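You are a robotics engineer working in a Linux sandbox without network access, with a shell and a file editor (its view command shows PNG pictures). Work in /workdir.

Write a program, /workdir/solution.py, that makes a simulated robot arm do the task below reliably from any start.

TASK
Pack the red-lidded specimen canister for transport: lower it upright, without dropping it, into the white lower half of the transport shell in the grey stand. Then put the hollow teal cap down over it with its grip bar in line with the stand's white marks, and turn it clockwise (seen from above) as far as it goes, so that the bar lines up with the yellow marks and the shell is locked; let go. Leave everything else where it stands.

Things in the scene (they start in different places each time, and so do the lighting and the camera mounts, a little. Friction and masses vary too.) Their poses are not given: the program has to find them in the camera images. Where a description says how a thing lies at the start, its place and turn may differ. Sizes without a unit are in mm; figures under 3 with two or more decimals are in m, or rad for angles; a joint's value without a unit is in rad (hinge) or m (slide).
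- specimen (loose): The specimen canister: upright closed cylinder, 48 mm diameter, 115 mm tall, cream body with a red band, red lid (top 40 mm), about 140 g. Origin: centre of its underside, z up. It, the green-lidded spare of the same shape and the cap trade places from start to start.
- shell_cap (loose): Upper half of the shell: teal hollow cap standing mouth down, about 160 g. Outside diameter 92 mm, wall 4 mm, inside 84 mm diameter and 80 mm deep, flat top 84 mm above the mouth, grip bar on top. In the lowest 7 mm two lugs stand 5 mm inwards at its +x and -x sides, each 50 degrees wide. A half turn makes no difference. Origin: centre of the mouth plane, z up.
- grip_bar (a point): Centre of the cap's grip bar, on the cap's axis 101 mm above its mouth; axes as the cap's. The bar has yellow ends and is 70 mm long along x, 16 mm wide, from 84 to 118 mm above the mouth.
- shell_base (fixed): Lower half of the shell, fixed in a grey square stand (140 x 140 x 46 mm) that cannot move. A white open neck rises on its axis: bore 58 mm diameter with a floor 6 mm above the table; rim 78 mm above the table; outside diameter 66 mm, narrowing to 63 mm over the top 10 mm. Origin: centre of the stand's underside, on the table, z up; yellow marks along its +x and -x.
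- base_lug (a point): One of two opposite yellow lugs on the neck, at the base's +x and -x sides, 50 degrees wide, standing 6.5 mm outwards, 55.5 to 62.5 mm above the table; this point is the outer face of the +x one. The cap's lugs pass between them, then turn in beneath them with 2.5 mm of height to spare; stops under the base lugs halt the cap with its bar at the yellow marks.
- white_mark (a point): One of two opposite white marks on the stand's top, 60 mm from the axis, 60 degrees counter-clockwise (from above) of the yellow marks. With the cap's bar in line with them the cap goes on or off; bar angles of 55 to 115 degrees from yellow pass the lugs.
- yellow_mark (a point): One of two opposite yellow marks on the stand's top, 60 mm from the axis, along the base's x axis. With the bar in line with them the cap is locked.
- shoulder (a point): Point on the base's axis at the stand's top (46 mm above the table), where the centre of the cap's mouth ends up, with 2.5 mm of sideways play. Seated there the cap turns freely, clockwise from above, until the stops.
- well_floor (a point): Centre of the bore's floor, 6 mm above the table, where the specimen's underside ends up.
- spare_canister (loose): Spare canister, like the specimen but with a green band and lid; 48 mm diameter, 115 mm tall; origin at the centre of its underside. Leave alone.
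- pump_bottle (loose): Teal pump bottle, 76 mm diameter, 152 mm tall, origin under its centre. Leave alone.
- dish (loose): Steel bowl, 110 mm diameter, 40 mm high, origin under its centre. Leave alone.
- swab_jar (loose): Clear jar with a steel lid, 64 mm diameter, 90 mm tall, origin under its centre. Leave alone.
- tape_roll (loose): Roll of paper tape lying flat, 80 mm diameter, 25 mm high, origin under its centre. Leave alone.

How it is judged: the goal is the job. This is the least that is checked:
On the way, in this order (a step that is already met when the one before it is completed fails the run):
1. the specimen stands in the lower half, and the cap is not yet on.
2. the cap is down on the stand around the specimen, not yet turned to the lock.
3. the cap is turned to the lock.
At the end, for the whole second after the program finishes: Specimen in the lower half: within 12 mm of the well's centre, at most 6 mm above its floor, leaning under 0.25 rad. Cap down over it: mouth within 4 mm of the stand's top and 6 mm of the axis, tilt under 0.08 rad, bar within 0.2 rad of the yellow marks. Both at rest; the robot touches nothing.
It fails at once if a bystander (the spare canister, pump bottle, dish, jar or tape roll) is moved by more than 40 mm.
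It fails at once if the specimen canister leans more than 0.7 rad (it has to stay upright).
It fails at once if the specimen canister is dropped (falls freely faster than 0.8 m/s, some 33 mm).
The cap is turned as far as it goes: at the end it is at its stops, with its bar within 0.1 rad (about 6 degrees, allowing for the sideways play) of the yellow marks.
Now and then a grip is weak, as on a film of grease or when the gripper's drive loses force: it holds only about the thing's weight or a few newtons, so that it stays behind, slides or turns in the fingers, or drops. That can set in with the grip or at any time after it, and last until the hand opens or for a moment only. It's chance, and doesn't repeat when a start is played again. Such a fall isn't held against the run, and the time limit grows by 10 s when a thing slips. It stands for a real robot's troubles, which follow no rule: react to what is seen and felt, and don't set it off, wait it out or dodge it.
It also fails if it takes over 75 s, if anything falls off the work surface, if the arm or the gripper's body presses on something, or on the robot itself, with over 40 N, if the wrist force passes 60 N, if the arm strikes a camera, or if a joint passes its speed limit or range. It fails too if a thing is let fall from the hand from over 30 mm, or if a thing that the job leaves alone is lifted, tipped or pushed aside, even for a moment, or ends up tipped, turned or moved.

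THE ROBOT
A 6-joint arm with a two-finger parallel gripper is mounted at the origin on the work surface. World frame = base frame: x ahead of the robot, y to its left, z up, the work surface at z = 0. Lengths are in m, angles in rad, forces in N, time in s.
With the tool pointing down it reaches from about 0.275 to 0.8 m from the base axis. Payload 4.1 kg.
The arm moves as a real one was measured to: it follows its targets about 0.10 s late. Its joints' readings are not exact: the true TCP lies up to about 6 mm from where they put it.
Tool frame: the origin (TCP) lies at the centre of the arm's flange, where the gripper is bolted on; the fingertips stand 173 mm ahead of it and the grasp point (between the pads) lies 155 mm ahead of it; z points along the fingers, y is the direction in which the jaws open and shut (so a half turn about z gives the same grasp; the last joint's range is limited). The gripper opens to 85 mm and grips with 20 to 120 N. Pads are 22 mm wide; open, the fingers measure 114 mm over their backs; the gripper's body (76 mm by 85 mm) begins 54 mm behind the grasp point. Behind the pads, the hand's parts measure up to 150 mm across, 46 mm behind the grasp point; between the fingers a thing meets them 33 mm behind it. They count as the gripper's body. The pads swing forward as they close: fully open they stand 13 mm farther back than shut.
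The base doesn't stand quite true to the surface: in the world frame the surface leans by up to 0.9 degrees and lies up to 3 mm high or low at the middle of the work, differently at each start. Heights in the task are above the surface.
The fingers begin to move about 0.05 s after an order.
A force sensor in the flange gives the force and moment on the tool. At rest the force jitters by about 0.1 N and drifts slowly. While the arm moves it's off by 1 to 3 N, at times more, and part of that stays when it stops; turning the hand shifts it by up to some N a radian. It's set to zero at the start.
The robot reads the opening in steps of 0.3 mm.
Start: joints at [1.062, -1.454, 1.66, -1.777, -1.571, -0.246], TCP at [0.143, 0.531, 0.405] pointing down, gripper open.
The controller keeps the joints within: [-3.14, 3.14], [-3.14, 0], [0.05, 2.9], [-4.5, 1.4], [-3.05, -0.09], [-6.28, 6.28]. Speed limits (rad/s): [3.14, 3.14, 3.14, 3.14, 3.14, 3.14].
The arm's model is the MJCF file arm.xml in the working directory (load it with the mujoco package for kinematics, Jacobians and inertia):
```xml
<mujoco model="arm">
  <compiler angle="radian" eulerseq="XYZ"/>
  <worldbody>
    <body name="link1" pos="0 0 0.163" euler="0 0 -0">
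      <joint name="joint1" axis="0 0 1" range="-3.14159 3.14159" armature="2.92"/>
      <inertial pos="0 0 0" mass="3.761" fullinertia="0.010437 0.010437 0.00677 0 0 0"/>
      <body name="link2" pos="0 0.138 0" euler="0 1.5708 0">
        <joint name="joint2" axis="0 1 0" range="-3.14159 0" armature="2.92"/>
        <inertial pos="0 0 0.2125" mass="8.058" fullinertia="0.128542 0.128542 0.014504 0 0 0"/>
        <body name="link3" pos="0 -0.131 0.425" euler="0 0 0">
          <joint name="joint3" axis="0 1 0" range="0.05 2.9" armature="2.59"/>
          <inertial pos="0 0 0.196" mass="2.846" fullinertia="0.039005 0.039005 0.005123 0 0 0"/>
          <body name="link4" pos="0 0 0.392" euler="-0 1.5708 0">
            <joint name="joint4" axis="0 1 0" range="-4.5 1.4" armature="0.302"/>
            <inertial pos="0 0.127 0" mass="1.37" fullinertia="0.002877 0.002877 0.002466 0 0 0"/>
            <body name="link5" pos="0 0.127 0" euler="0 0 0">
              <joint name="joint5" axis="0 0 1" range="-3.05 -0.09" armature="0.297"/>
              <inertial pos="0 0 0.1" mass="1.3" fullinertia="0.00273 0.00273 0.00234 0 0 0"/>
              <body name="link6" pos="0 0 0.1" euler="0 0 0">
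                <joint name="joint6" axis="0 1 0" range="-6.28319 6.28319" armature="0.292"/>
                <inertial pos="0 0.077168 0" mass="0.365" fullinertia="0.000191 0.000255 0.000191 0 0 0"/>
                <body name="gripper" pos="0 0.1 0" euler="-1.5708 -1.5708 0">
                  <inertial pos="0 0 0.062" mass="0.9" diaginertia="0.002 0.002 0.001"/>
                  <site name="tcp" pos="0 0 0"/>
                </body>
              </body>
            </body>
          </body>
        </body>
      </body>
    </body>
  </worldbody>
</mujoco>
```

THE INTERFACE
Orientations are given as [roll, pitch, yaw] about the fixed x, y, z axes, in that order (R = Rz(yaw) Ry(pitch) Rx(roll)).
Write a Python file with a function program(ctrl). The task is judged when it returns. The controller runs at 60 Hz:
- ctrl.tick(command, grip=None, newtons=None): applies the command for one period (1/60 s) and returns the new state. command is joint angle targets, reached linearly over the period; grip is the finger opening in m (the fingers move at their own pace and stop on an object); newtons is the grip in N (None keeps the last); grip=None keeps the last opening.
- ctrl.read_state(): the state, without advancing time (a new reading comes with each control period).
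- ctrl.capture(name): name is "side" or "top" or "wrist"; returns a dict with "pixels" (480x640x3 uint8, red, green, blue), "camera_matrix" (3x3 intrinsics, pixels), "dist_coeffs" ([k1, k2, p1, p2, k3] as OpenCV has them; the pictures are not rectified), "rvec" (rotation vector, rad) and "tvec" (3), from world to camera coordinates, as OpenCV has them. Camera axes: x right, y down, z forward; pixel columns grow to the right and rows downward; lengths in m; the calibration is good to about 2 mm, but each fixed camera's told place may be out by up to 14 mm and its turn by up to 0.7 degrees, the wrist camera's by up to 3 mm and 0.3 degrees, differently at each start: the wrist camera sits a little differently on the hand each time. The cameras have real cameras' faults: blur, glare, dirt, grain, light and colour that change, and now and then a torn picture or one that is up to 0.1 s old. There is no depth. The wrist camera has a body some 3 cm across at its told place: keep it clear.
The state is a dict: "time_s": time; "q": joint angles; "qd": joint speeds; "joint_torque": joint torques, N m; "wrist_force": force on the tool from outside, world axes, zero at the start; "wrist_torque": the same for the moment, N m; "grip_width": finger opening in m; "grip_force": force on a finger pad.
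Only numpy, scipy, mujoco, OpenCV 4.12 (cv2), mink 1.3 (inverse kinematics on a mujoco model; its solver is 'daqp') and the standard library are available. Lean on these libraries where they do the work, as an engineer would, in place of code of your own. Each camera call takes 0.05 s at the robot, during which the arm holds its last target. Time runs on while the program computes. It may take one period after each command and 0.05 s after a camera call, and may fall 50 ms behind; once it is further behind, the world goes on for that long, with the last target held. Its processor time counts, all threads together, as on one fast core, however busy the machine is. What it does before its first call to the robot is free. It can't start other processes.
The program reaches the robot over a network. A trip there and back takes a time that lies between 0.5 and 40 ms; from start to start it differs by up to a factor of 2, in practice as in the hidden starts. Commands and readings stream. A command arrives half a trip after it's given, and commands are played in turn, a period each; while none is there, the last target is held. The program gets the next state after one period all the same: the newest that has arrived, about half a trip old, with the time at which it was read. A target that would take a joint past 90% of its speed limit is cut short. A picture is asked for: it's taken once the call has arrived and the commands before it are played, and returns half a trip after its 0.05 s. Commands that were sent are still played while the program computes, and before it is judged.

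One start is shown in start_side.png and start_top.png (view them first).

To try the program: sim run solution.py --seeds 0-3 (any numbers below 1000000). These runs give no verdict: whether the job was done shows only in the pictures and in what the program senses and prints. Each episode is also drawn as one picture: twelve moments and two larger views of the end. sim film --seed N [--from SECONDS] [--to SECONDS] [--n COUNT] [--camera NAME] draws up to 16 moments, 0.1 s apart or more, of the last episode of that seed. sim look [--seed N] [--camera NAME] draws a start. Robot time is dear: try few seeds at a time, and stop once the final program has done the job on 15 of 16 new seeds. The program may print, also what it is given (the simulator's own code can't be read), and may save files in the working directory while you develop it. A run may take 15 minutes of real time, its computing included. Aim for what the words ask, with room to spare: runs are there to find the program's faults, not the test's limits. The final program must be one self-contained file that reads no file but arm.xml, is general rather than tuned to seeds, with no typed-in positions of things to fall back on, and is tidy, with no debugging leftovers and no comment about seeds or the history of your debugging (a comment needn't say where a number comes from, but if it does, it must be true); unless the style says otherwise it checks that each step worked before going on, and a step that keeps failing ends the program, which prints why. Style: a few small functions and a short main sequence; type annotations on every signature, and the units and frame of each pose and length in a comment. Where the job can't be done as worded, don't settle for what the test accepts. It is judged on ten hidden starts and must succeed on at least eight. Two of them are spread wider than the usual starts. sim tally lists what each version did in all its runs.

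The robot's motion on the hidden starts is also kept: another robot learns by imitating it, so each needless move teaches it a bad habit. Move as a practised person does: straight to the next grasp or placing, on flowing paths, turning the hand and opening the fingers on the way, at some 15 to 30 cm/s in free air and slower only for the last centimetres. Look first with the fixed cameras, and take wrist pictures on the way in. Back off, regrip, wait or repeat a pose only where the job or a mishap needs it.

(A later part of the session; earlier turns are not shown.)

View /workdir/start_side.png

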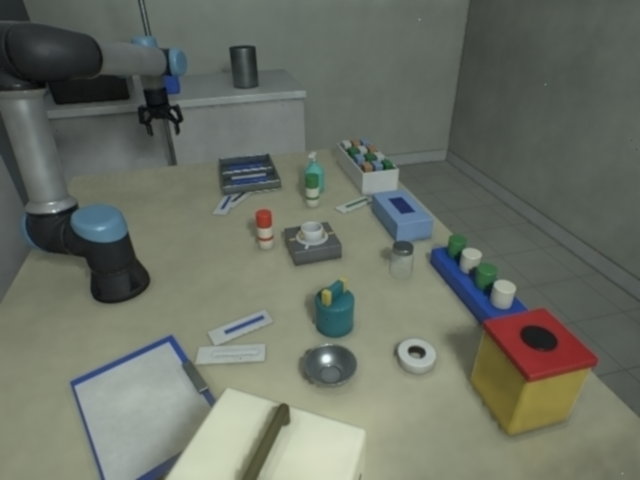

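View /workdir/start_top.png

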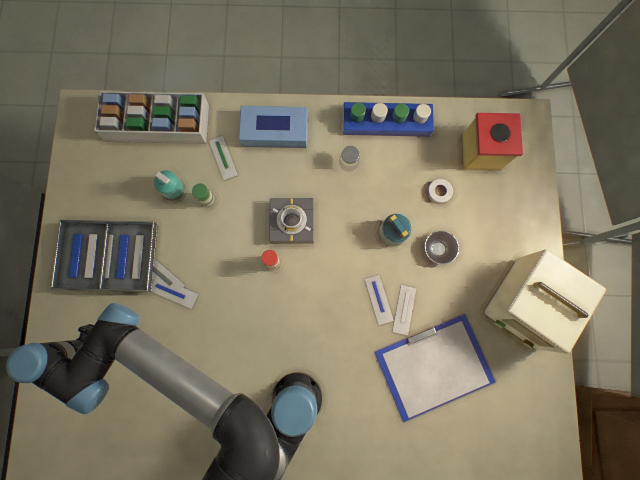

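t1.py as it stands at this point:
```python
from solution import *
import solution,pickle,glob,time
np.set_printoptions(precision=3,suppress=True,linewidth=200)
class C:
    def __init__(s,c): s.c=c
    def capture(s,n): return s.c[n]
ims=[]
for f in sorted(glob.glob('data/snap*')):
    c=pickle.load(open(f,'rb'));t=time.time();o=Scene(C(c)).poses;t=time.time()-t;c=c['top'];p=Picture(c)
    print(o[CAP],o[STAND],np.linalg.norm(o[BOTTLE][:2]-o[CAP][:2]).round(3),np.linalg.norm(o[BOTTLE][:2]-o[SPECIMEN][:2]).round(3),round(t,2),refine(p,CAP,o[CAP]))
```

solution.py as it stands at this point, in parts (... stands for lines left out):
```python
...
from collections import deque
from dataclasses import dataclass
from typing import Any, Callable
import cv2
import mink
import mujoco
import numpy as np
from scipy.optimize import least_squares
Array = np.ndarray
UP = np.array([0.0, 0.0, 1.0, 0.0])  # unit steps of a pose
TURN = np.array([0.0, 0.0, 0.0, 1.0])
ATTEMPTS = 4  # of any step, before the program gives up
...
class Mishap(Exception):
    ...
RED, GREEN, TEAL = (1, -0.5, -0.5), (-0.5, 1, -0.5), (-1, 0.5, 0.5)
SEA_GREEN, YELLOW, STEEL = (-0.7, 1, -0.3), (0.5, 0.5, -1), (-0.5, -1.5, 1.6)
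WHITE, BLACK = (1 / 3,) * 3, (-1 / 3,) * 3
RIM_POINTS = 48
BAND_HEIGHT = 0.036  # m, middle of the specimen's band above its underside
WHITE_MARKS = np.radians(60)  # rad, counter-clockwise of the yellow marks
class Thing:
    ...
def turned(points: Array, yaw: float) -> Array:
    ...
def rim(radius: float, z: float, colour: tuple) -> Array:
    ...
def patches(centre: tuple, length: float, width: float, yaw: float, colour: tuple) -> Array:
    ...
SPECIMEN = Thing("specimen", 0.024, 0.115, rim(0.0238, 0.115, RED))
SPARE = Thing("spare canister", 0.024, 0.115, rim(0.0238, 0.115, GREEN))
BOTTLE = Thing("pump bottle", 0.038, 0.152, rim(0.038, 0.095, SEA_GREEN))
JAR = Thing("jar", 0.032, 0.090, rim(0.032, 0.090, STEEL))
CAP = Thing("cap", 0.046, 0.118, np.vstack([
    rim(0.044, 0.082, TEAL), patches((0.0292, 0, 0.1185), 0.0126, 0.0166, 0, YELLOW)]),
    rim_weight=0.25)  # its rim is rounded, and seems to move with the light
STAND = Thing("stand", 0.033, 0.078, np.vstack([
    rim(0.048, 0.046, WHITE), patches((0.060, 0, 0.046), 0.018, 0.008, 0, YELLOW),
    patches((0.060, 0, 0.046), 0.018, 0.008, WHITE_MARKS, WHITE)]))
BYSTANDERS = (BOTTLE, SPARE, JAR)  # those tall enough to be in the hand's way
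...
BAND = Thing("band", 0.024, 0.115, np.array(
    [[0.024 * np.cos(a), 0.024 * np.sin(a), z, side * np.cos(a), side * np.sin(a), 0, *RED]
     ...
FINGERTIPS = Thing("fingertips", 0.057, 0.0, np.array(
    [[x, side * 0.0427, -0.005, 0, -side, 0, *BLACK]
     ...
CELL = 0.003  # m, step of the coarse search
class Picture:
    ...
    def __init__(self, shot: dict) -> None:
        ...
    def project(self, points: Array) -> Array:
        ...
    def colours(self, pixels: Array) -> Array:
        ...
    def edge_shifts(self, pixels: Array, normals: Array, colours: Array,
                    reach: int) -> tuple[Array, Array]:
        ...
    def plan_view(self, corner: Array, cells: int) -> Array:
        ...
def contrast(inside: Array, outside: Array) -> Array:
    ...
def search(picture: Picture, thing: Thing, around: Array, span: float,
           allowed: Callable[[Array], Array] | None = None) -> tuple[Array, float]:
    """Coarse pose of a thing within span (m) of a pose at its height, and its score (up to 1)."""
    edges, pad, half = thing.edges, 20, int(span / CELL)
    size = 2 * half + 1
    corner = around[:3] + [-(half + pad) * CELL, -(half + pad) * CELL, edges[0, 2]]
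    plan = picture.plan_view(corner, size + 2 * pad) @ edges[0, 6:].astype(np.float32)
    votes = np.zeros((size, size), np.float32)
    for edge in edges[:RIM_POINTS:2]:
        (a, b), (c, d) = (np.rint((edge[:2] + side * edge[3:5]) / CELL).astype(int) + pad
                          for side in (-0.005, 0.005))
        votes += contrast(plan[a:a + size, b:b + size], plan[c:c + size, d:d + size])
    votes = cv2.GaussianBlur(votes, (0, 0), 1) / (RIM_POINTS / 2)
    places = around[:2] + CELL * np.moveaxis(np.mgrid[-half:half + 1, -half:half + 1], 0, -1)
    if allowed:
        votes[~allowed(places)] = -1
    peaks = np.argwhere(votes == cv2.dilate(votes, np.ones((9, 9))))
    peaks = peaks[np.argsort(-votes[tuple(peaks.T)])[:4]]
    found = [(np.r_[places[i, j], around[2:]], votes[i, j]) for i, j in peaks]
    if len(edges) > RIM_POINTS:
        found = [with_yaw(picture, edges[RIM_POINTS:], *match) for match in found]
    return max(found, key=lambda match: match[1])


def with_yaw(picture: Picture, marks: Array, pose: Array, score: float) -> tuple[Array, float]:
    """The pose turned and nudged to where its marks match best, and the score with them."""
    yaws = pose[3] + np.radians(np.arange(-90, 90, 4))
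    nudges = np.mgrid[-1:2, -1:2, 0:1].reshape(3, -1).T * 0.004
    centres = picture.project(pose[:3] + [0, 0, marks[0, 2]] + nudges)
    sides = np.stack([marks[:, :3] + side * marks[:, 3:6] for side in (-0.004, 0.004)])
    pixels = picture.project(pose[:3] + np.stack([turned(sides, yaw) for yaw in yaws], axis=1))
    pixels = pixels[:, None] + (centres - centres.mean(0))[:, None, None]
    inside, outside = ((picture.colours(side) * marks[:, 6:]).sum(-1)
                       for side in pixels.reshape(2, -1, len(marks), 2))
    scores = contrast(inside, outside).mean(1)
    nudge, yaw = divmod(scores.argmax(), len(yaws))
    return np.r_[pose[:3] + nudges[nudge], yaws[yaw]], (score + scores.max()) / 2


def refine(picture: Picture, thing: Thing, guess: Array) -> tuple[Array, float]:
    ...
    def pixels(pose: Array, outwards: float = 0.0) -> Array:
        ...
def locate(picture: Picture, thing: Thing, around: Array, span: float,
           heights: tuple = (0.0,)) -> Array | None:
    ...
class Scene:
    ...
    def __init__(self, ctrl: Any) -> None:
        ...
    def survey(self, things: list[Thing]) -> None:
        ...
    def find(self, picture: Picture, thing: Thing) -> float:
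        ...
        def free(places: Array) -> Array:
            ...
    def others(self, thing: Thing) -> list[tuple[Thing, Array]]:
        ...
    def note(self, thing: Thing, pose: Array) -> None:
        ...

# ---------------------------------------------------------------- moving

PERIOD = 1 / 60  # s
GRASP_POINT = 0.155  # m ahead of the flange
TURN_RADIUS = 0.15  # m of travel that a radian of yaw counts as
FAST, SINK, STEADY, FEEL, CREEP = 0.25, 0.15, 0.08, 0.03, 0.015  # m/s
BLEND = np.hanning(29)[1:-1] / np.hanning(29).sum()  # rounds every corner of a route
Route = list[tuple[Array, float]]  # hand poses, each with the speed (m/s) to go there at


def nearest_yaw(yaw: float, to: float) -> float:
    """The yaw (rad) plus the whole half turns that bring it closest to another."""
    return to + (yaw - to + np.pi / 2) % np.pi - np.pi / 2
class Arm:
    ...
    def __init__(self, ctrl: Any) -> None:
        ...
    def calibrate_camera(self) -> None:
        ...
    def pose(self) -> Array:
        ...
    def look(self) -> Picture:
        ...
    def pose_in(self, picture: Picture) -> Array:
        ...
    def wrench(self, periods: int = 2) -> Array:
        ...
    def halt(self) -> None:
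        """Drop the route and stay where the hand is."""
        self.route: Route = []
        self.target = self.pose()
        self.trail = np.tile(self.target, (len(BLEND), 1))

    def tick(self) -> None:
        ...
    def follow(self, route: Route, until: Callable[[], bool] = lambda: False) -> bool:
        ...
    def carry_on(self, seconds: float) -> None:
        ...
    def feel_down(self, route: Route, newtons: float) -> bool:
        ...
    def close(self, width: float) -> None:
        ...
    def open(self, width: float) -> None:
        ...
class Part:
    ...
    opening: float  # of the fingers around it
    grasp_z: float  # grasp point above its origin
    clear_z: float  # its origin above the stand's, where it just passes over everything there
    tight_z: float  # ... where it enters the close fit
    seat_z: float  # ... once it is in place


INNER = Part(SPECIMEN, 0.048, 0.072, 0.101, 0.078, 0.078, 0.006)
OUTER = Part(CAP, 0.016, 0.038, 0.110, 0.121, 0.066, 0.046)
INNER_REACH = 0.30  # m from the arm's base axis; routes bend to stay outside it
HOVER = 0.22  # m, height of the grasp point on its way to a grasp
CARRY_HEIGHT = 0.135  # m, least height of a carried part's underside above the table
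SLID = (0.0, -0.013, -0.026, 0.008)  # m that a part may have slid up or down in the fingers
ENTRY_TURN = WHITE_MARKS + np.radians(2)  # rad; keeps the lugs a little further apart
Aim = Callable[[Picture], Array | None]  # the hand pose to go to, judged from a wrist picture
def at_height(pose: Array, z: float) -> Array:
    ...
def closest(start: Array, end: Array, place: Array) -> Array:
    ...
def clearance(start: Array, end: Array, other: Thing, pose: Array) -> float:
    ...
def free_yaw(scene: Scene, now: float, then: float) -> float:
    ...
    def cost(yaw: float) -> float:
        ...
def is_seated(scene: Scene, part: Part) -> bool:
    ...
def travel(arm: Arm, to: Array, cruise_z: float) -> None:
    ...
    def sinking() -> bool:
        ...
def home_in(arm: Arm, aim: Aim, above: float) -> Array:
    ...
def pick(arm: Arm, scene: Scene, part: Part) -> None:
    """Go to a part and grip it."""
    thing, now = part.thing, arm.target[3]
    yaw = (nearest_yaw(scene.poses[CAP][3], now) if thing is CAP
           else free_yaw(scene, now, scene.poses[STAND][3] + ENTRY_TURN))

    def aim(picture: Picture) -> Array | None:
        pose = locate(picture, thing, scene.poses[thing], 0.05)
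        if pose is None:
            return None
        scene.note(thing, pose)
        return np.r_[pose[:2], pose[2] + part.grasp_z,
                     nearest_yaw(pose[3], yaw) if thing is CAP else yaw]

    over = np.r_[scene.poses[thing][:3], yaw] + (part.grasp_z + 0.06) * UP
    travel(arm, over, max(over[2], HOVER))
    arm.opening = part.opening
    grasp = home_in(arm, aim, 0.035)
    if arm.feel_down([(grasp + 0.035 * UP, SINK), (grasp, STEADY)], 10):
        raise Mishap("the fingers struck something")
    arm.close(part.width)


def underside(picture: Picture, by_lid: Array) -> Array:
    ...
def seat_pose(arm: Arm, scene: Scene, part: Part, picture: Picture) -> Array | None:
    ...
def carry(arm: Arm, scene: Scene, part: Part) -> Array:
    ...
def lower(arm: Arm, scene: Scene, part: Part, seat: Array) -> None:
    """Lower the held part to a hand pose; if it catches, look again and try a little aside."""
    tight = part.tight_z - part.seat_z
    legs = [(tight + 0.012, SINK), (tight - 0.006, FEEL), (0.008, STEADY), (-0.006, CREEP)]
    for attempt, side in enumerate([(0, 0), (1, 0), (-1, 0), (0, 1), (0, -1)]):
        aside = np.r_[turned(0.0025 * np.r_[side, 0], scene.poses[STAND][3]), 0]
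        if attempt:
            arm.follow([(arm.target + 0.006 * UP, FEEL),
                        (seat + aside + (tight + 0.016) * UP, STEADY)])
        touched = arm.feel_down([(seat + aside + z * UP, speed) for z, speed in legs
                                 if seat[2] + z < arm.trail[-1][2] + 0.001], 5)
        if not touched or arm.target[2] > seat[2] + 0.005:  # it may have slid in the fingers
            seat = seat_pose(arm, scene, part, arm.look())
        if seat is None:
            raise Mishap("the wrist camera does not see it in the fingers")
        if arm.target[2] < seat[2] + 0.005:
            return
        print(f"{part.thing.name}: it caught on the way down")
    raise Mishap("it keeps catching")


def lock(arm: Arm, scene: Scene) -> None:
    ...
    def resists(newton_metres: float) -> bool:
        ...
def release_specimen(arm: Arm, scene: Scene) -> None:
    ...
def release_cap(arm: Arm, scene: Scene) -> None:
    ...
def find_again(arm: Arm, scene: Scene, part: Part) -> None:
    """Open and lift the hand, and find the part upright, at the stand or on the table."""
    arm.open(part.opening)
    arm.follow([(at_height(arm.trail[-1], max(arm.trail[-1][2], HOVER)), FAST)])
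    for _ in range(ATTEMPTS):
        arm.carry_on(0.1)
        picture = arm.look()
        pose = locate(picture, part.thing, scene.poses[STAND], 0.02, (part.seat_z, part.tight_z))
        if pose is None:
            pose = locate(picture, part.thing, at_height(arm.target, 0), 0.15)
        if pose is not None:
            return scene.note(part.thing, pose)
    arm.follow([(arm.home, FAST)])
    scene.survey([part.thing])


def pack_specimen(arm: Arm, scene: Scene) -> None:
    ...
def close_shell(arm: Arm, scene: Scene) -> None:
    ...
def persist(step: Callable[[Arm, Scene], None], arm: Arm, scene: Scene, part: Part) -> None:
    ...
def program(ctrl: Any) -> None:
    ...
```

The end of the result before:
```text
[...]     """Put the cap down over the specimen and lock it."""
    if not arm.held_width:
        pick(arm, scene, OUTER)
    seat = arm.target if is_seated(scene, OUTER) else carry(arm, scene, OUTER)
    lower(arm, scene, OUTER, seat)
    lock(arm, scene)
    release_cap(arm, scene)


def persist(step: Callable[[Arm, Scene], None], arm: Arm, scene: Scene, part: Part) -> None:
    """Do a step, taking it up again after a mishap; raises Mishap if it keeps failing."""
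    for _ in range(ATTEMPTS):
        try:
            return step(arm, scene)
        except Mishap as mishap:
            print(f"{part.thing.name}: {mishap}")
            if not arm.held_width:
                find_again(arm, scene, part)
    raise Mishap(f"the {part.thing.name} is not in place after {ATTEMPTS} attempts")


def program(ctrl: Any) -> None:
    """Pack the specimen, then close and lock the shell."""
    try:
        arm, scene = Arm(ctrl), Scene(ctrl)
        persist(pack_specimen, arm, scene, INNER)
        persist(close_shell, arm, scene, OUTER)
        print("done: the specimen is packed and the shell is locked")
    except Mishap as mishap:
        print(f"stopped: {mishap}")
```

```bash
cd /workdir; mkdir -p looks; for s in $(seq 100 159); do f=$(sim look --seed $s --camera top | awk '{print $2}'); cp $f looks/$s.png; done
cat > t12.py <<'E'
exec(open('t1.py').read().split('ims=[]')[0])
c0=pickle.load(open(sorted(glob.glob('data/snap*'))[3],'rb'))['top'];ims=[];S=[]
_f=Scene.find
def f(s,p,t):
    v=_f(s,p,t);S.append(v);return v
Scene.find=f;A=[]
for fn in sorted(glob.glob('looks/*')):
    im=cv2.imread(fn);c=dict(c0,pixels=im[...,::-1].copy());S.clear();o=Scene(C(dict(top=c))).poses;p=Picture(c);A.append(S[:6])
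    for (k,v),col in zip(o.items(),[(255,255,0),(0,0,0),(0,0,255),(255,0,255),(0,255,255),(255,0,0)]):
        u=p.project(v[:3]+[0,0,k.edges[0,2]]).astype(int);cv2.circle(im,tuple(u),14,col,1)
        if k in(STAND,CAP): cv2.line(im,*[tuple(p.project(v[:3]+turned(np.array([x,0,k.edges[-1,2]]),v[3])).astype(int)) for x in(-.09,.09)],col,1)
    ims.append(im[125:305,120:480])
A=np.array(A);print(np.sort(A,0)[:5].round(2))
cv2.imwrite('m.png',np.vstack([np.hstack(ims[i:i+6]) for i in range(0,60,6)]))
E
python t12.py
```

View /workdir/m.png

```text
Traceback (most recent call last):
  File "/workdir/t12.py", line 8, in <module>
    im=cv2.imread(fn);c=dict(c0,pixels=im[...,::-1].copy());S.clear();o=Scene(C(dict(top=c))).poses;p=Picture(c);A.append(S[:6])
                                                                        ~~~~~^^^^^^^^^^^^^^^^
  File "/workdir/solution.py", line 231, in __init__
    self.survey([STAND, SPECIMEN, CAP, *BYSTANDERS])
    ~~~~~~~~~~~^^^^^^^^^^^^^^^^^^^^^^^^^^^^^^^^^^^^^
  File "/workdir/solution.py", line 243, in survey
    raise Mishap(f"the top camera sees no {' or '.join(missing)} standing on the table")
solution.Mishap: the top camera sees no cap standing on the table
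```

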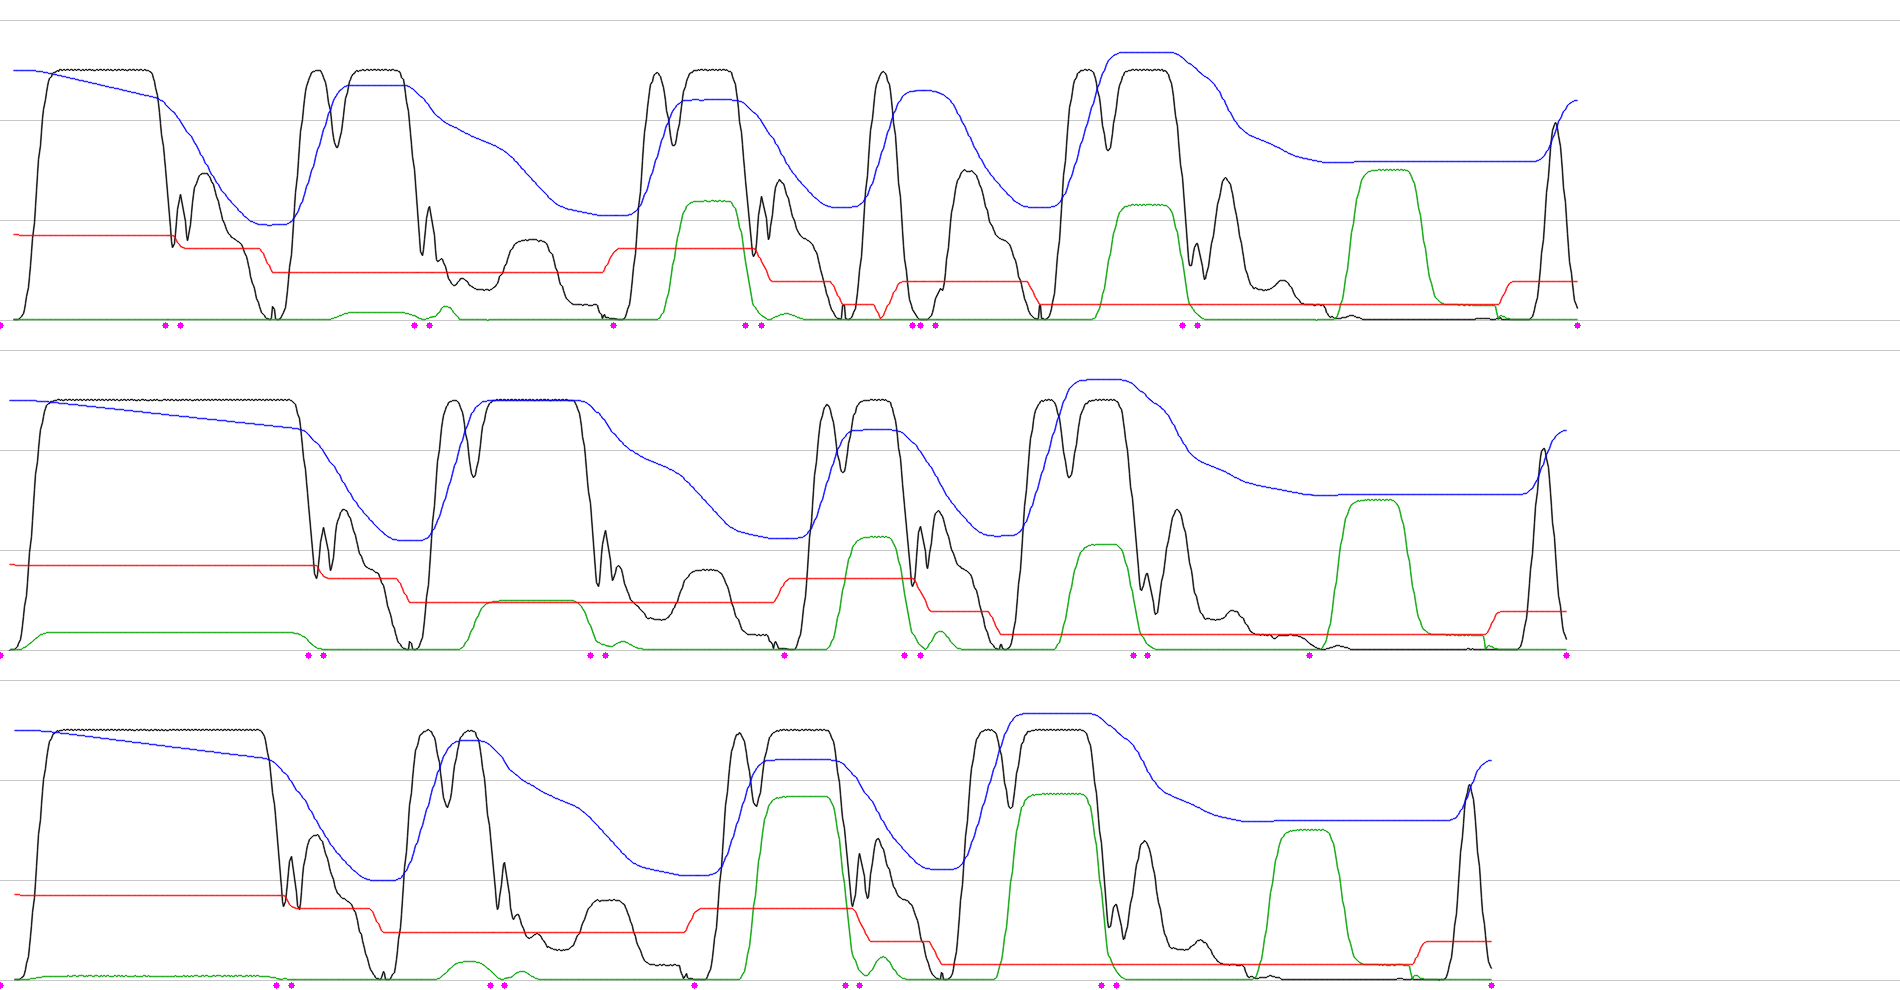

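```bash
cd /workdir; sed -i 's/S.append(v);return v/S.append(v);return 1/' t12.py; echo 'print([(100+i,A[i,:3].round(2).tolist()) for i in range(60) if A[i,:3].min()<.7])' >> t12.py; python t12.py
```

View /workdir/m.png

```text
[[0.73 0.95 0.44 0.31 0.43 0.65]
 [0.77 0.95 0.54 0.48 0.57 0.66]
 [0.79 0.96 0.73 0.49 0.72 0.67]
 [0.79 0.96 0.76 0.51 0.74 0.68]
 [0.79 0.96 0.78 0.53 0.74 0.68]]
[(135, [0.88, 0.99, 0.54]), (144, [0.83, 0.99, 0.44])]
```

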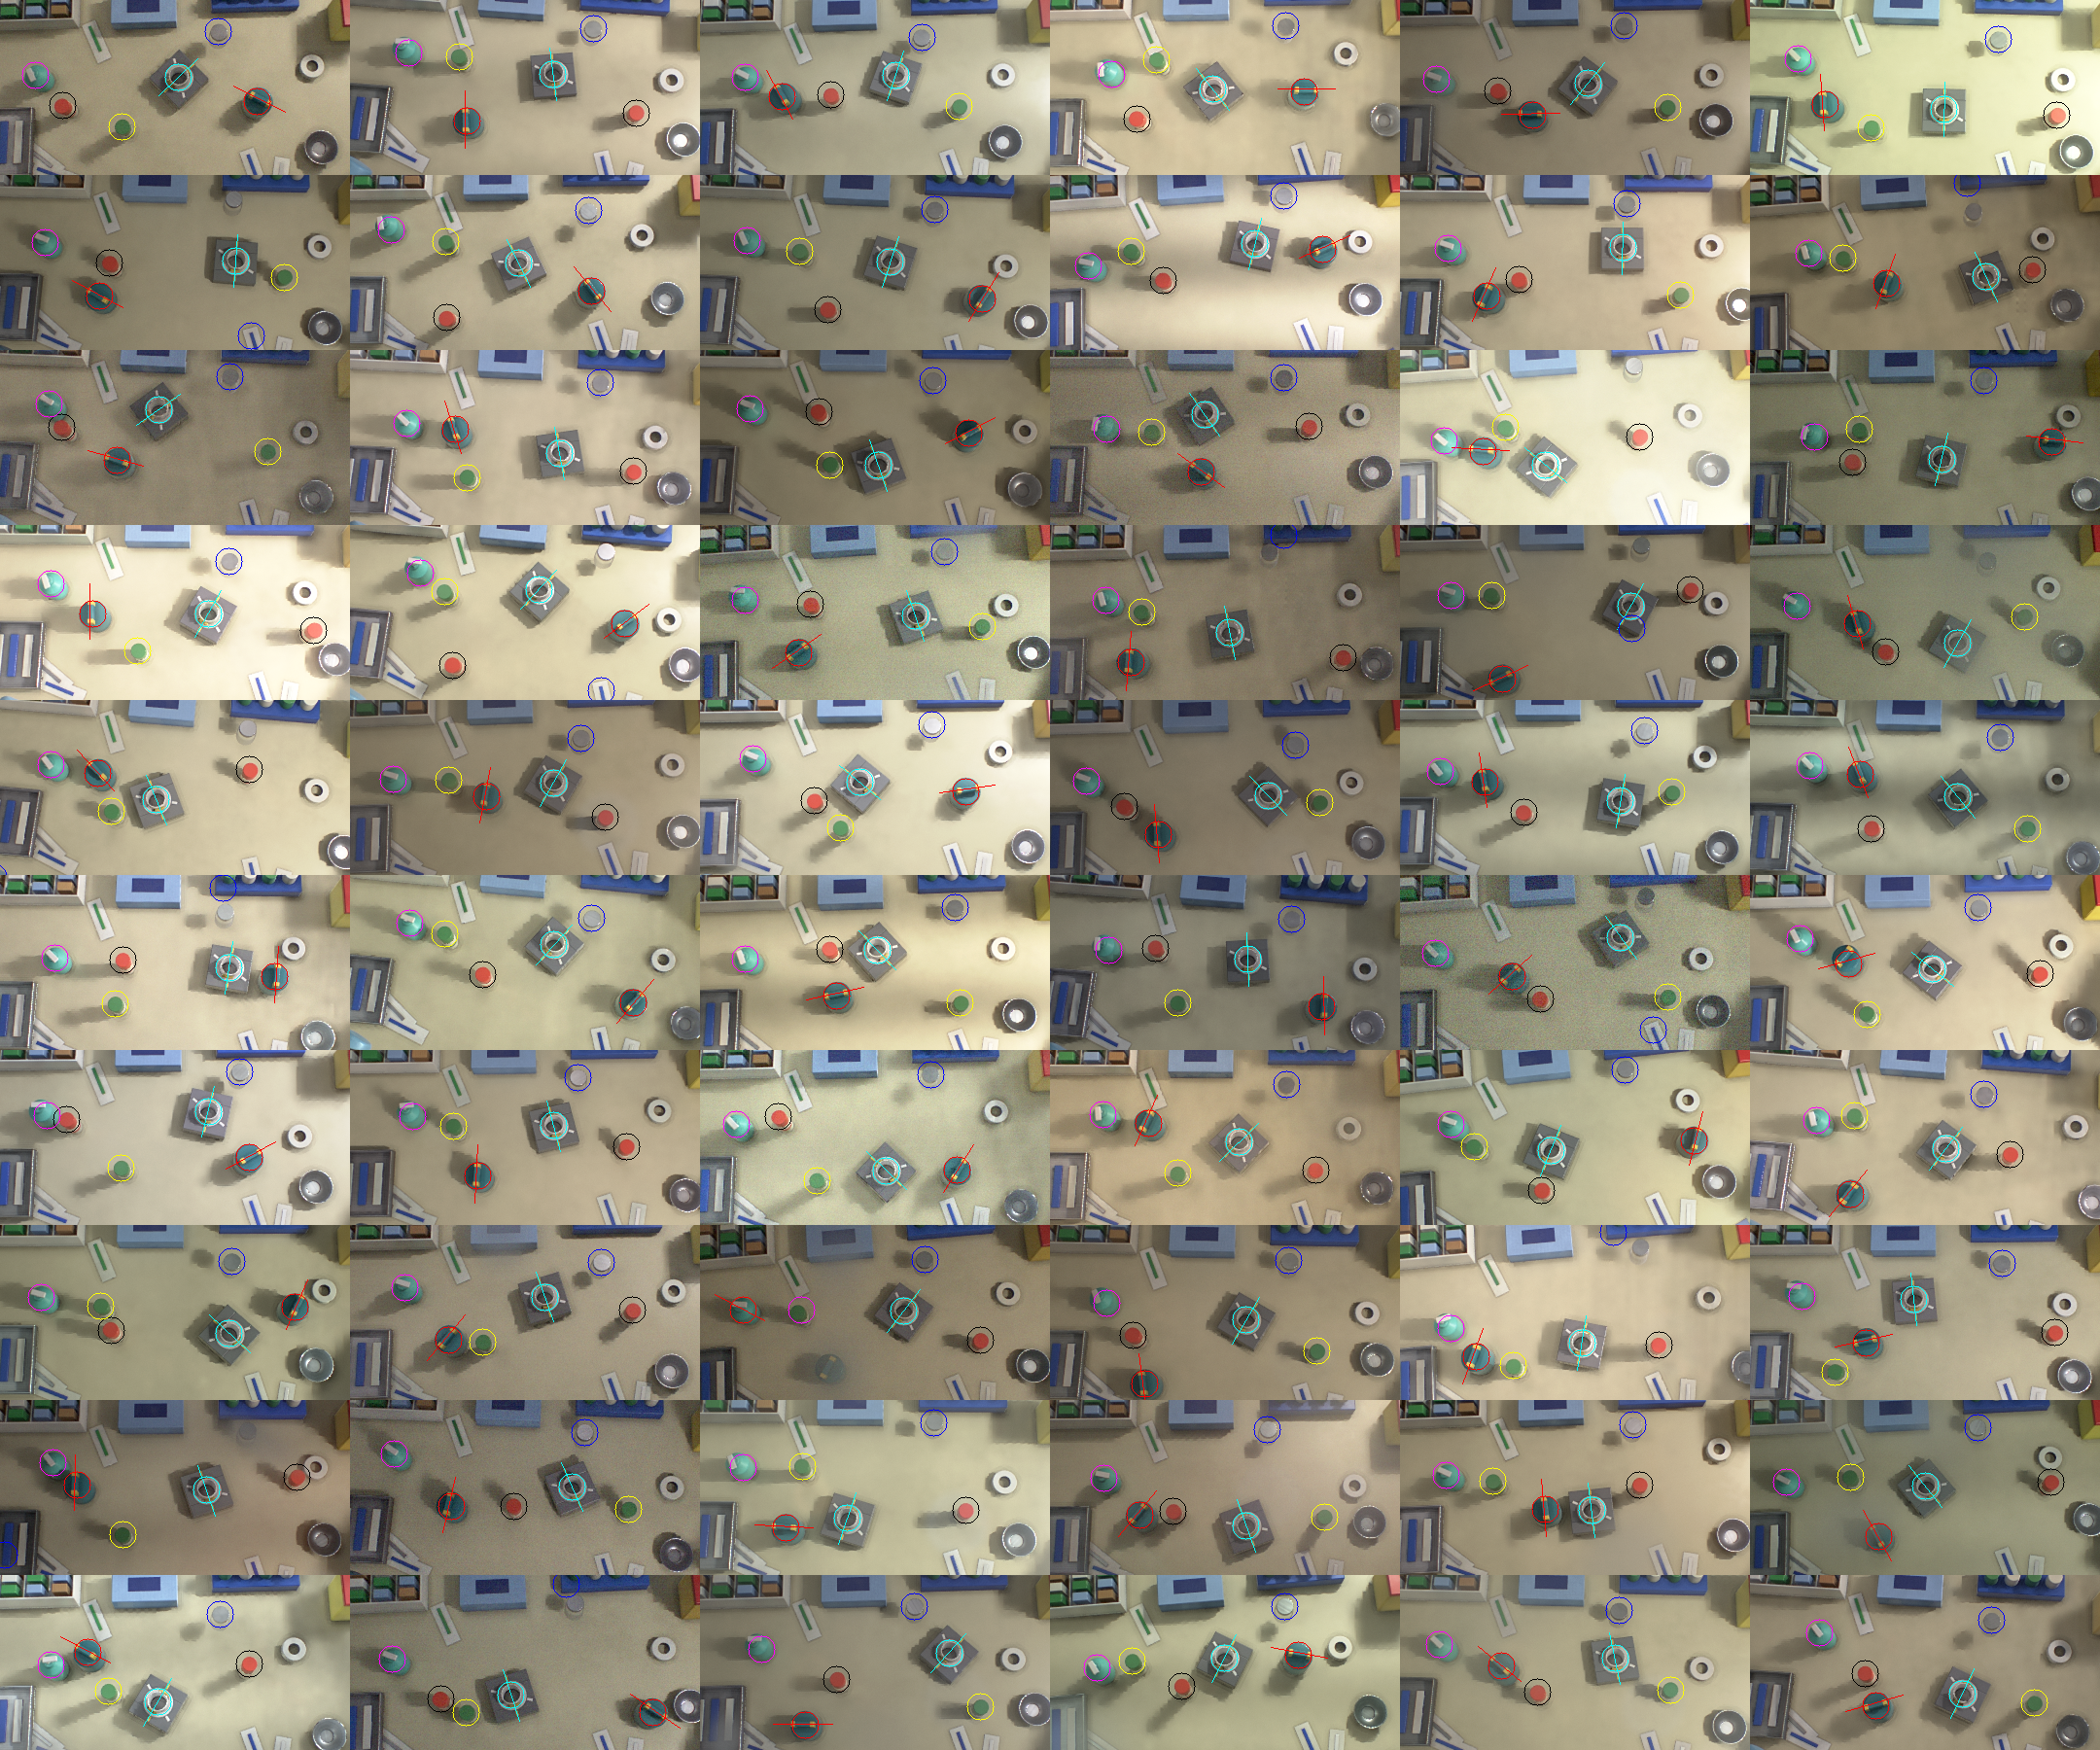

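```bash
cd /workdir; cat > t13.py <<'E'
import pickle,glob,cv2,numpy as np,types,sys
src=open('solution.py').read()
def mod(*reps):
    s=src
    for a,b in reps:
        assert a in s,a; s=s.replace(a,b)
    m=types.ModuleType('m');sys.modules['m']=m;exec(s,m.__dict__);return m
cs=[pickle.load(open(f,'rb'))['top'] for f in sorted(glob.glob('data/snap*'))]
cs+=[dict(cs[3],pixels=cv2.imread(f)[...,::-1].copy()) for f in sorted(glob.glob('looks/*'))]
class C:
    def __init__(s,c): s.c=c
    def capture(s,n): return s.c
m0=mod(('< 0.55','< -5'));G=[{t.name:p for t,p in m0.Scene(C(c)).poses.items()} for c in cs]
g=G[16+44];g['spare canister']=g['pump bottle'];g['pump bottle']=g['cap'];p=m0.Picture(cs[60])
xy=np.moveaxis(np.mgrid[.3:.7:.002,0:.4:.002],0,-1).reshape(-1,2);u=p.project(np.c_[xy,0*xy[:,0]+.082]);g['cap']=np.r_[xy[np.linalg.norm(u-[120+(830*2160/2100-720),125+(1366*1800/1750-1260)],axis=1).argmin()],0,0]
def test(m):
    R=[]
    for c,g in zip(cs,G):
        p=m.Picture(c);r=[]
        for th in (m.STAND,m.SPECIMEN,m.CAP,m.BOTTLE,m.SPARE):
            d=lambda pl:np.linalg.norm(pl-g[th.name][:2],axis=-1)
            ok=lambda pl:(np.linalg.norm(pl,axis=-1)<.85)&(np.linalg.norm(pl,axis=-1)>.275)&(pl[...,0]>0)
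            a=m.search(p,th,g[th.name]*[1,1,1,0],.018)[1];b=m.search(p,th,np.array([.5,0,0,0]),.62,lambda pl:ok(pl)&(d(pl)>.04))[1]
            r.append((a,b))
        R.append(r)
    R=np.array(R);print(' true',np.sort(R[...,0],0)[:2].round(2).tolist(),'\n margin',np.sort(R[...,0]-R[...,1],0)[:3].round(2).tolist(),(R[...,0]-R[...,1]).argmin(0),'false max',R[...,1].max(0).round(2))
for reps in ([],[('/ 0.12)','/ 0.06)')],[('/ 0.12)','/ 0.035)')],[('/ 0.12)','/ 0.06)'),('(score + scores.max()) / 2','(score + 2*scores.max()) / 3')]):
    print(reps);test(mod(*reps))
E
python t13.py
```

```text
[]
 true [[0.73, 0.81, 0.54, 0.47, 0.53], [0.77, 0.94, 0.61, 0.48, 0.57]] 
 margin [[0.34, 0.37, 0.12, 0.09, 0.05], [0.38, 0.4, 0.17, 0.14, 0.06], [0.41, 0.41, 0.24, 0.15, 0.27]] [39 11 51 20 39] false max [0.47 0.58 0.49 0.45 0.58]
[('/ 0.12)', '/ 0.06)')]
 true [[0.82, 0.95, 0.69, 0.66, 0.8], [0.83, 0.97, 0.78, 0.67, 0.82]] 
 margin [[0.33, 0.26, 0.14, 0.12, 0.12], [0.35, 0.29, 0.16, 0.13, 0.16], [0.36, 0.29, 0.23, 0.14, 0.24]] [21 56  2 51 39] false max [0.54 0.73 0.65 0.65 0.73]
[('/ 0.12)', '/ 0.035)')]
 true [[0.83, 0.98, 0.56, 0.73, 0.93], [0.84, 0.99, 0.77, 0.77, 0.93]] 
 margin [[0.31, 0.19, -0.07, 0.06, 0.15], [0.31, 0.19, 0.04, 0.07, 0.17], [0.31, 0.22, 0.12, 0.08, 0.17]] [36 58 75 26 39] false max [0.6  0.81 0.77 0.78 0.83]
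[('/ 0.12)', '/ 0.06)'), ('(score + scores.max()) / 2', '(score + 2*scores.max()) / 3')]
 true [[0.82, 0.95, 0.66, 0.66, 0.8], [0.84, 0.97, 0.79, 0.67, 0.82]] 
 margin [[0.39, 0.26, 0.15, 0.12, 0.12], [0.41, 0.29, 0.17, 0.13, 0.16], [0.42, 0.29, 0.28, 0.14, 0.24]] [21 56 75 51 39] false max [0.5  0.73 0.63 0.65 0.73]
```

```bash
cd /workdir; python - <<'E'
s=open('t13.py').read()
open('t13b.py','w').write(s[:s.index('for reps in')].replace("src=open('solution.py')","src=open('old.py')")+'''
src=open('solution.py').read();m=mod();test(m)
import time
bad=[];t=time.time()
for i,(c,g) in enumerate(zip(cs,G)):
    for th,p in m.Scene(C(c)).poses.items():
        if th.name!='jar' and (np.linalg.norm(p[:2]-g[th.name][:2])>.016 or (th.name in('cap','stand') and abs(m.nearest_yaw(p[3],g[th.name][3])-g[th.name][3])>.15)): bad.append((i,th.name,(p-g[th.name]).round(3)))
print(bad,(time.time()-t)/76)
T={t.name:t for t in (m.SPECIMEN,m.CAP,m.STAND)};n=0;miss=[]
rng=np.random.default_rng(0)
for f in sorted(glob.glob('data/run*'))[4:]:
    L=pickle.load(open(f,'rb'))
    for j,nm,g,q,a,t in L['loc']:
        if nm in T and a>.53:
            r=m.locate(m.Picture(L['shots'][j][2]),T[nm],q+np.r_[rng.uniform(-.015,.015,2),rng.uniform(-.007,.007),rng.uniform(-.2,.2)],.03);n+=1
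            if r is None or np.abs(r-q)[:2].max()>.004 or abs(r-q)[2]>.006: miss.append((f[-9:],nm,round(t,1),None if r is None else (r-q).round(4)))
print(n,miss)
''')
s=open('solution.py').read();open('old.py','w').write(s)
s=s.replace('/ 0.12)','/ 0.08)').replace('(score + scores.max()) / 2','(score + 2 * scores.max()) / 3')
s=s.replace("peaks = peaks[np.argsort(-votes[tuple(peaks.T)])[:4]]","peaks = peaks[np.argsort(-votes[tuple(peaks.T)])[:3 + int(20 * span)]]  # best rims")
s=s.replace("0.072, 0.101,","0.072, 0.104,").replace("(part.grasp_z + 0.06) * UP","(part.grasp_z + 0.065) * UP")
s=s.replace("rounds every corner of a route","averaging window; rounds a route's corners")
s=s.replace("self.trail = np.tile(self.target, (len(BLEND), 1))","self.trail = np.tile(self.target, (len(BLEND), 1))  # latest poses along the bare route")
s=s.replace("    legs = [(tight","    # Heights (m) above the seat, each with the speed to go there at.\n    legs = [(tight")
s=s.replace("            return scene.note(part.thing, pose)\n","            scene.note(part.thing, pose)\n            return\n")
open('solution.py','w').write(s)
E
python t13b.py; awk 'length>100{print FILENAME": "FNR}' solution.py
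```

```text
 true [[0.83, 0.91, 0.7, 0.58, 0.7], [0.83, 0.96, 0.8, 0.61, 0.72]] 
 margin [[0.41, 0.32, 0.24, 0.11, 0.09], [0.41, 0.33, 0.32, 0.14, 0.12], [0.42, 0.33, 0.32, 0.15, 0.26]] [21 56 41 20 39] false max [0.47 0.67 0.56 0.57 0.68]
[(51, 'cap', array([0.019, 0.01 , 0.   , 0.628])), (60, 'cap', array([-0.007,  0.002,  0.   , -0.384])), (61, 'pump bottle', array([0.015, 0.021, 0.   , 0.   ]))] 0.25142156450371994
256 []
```

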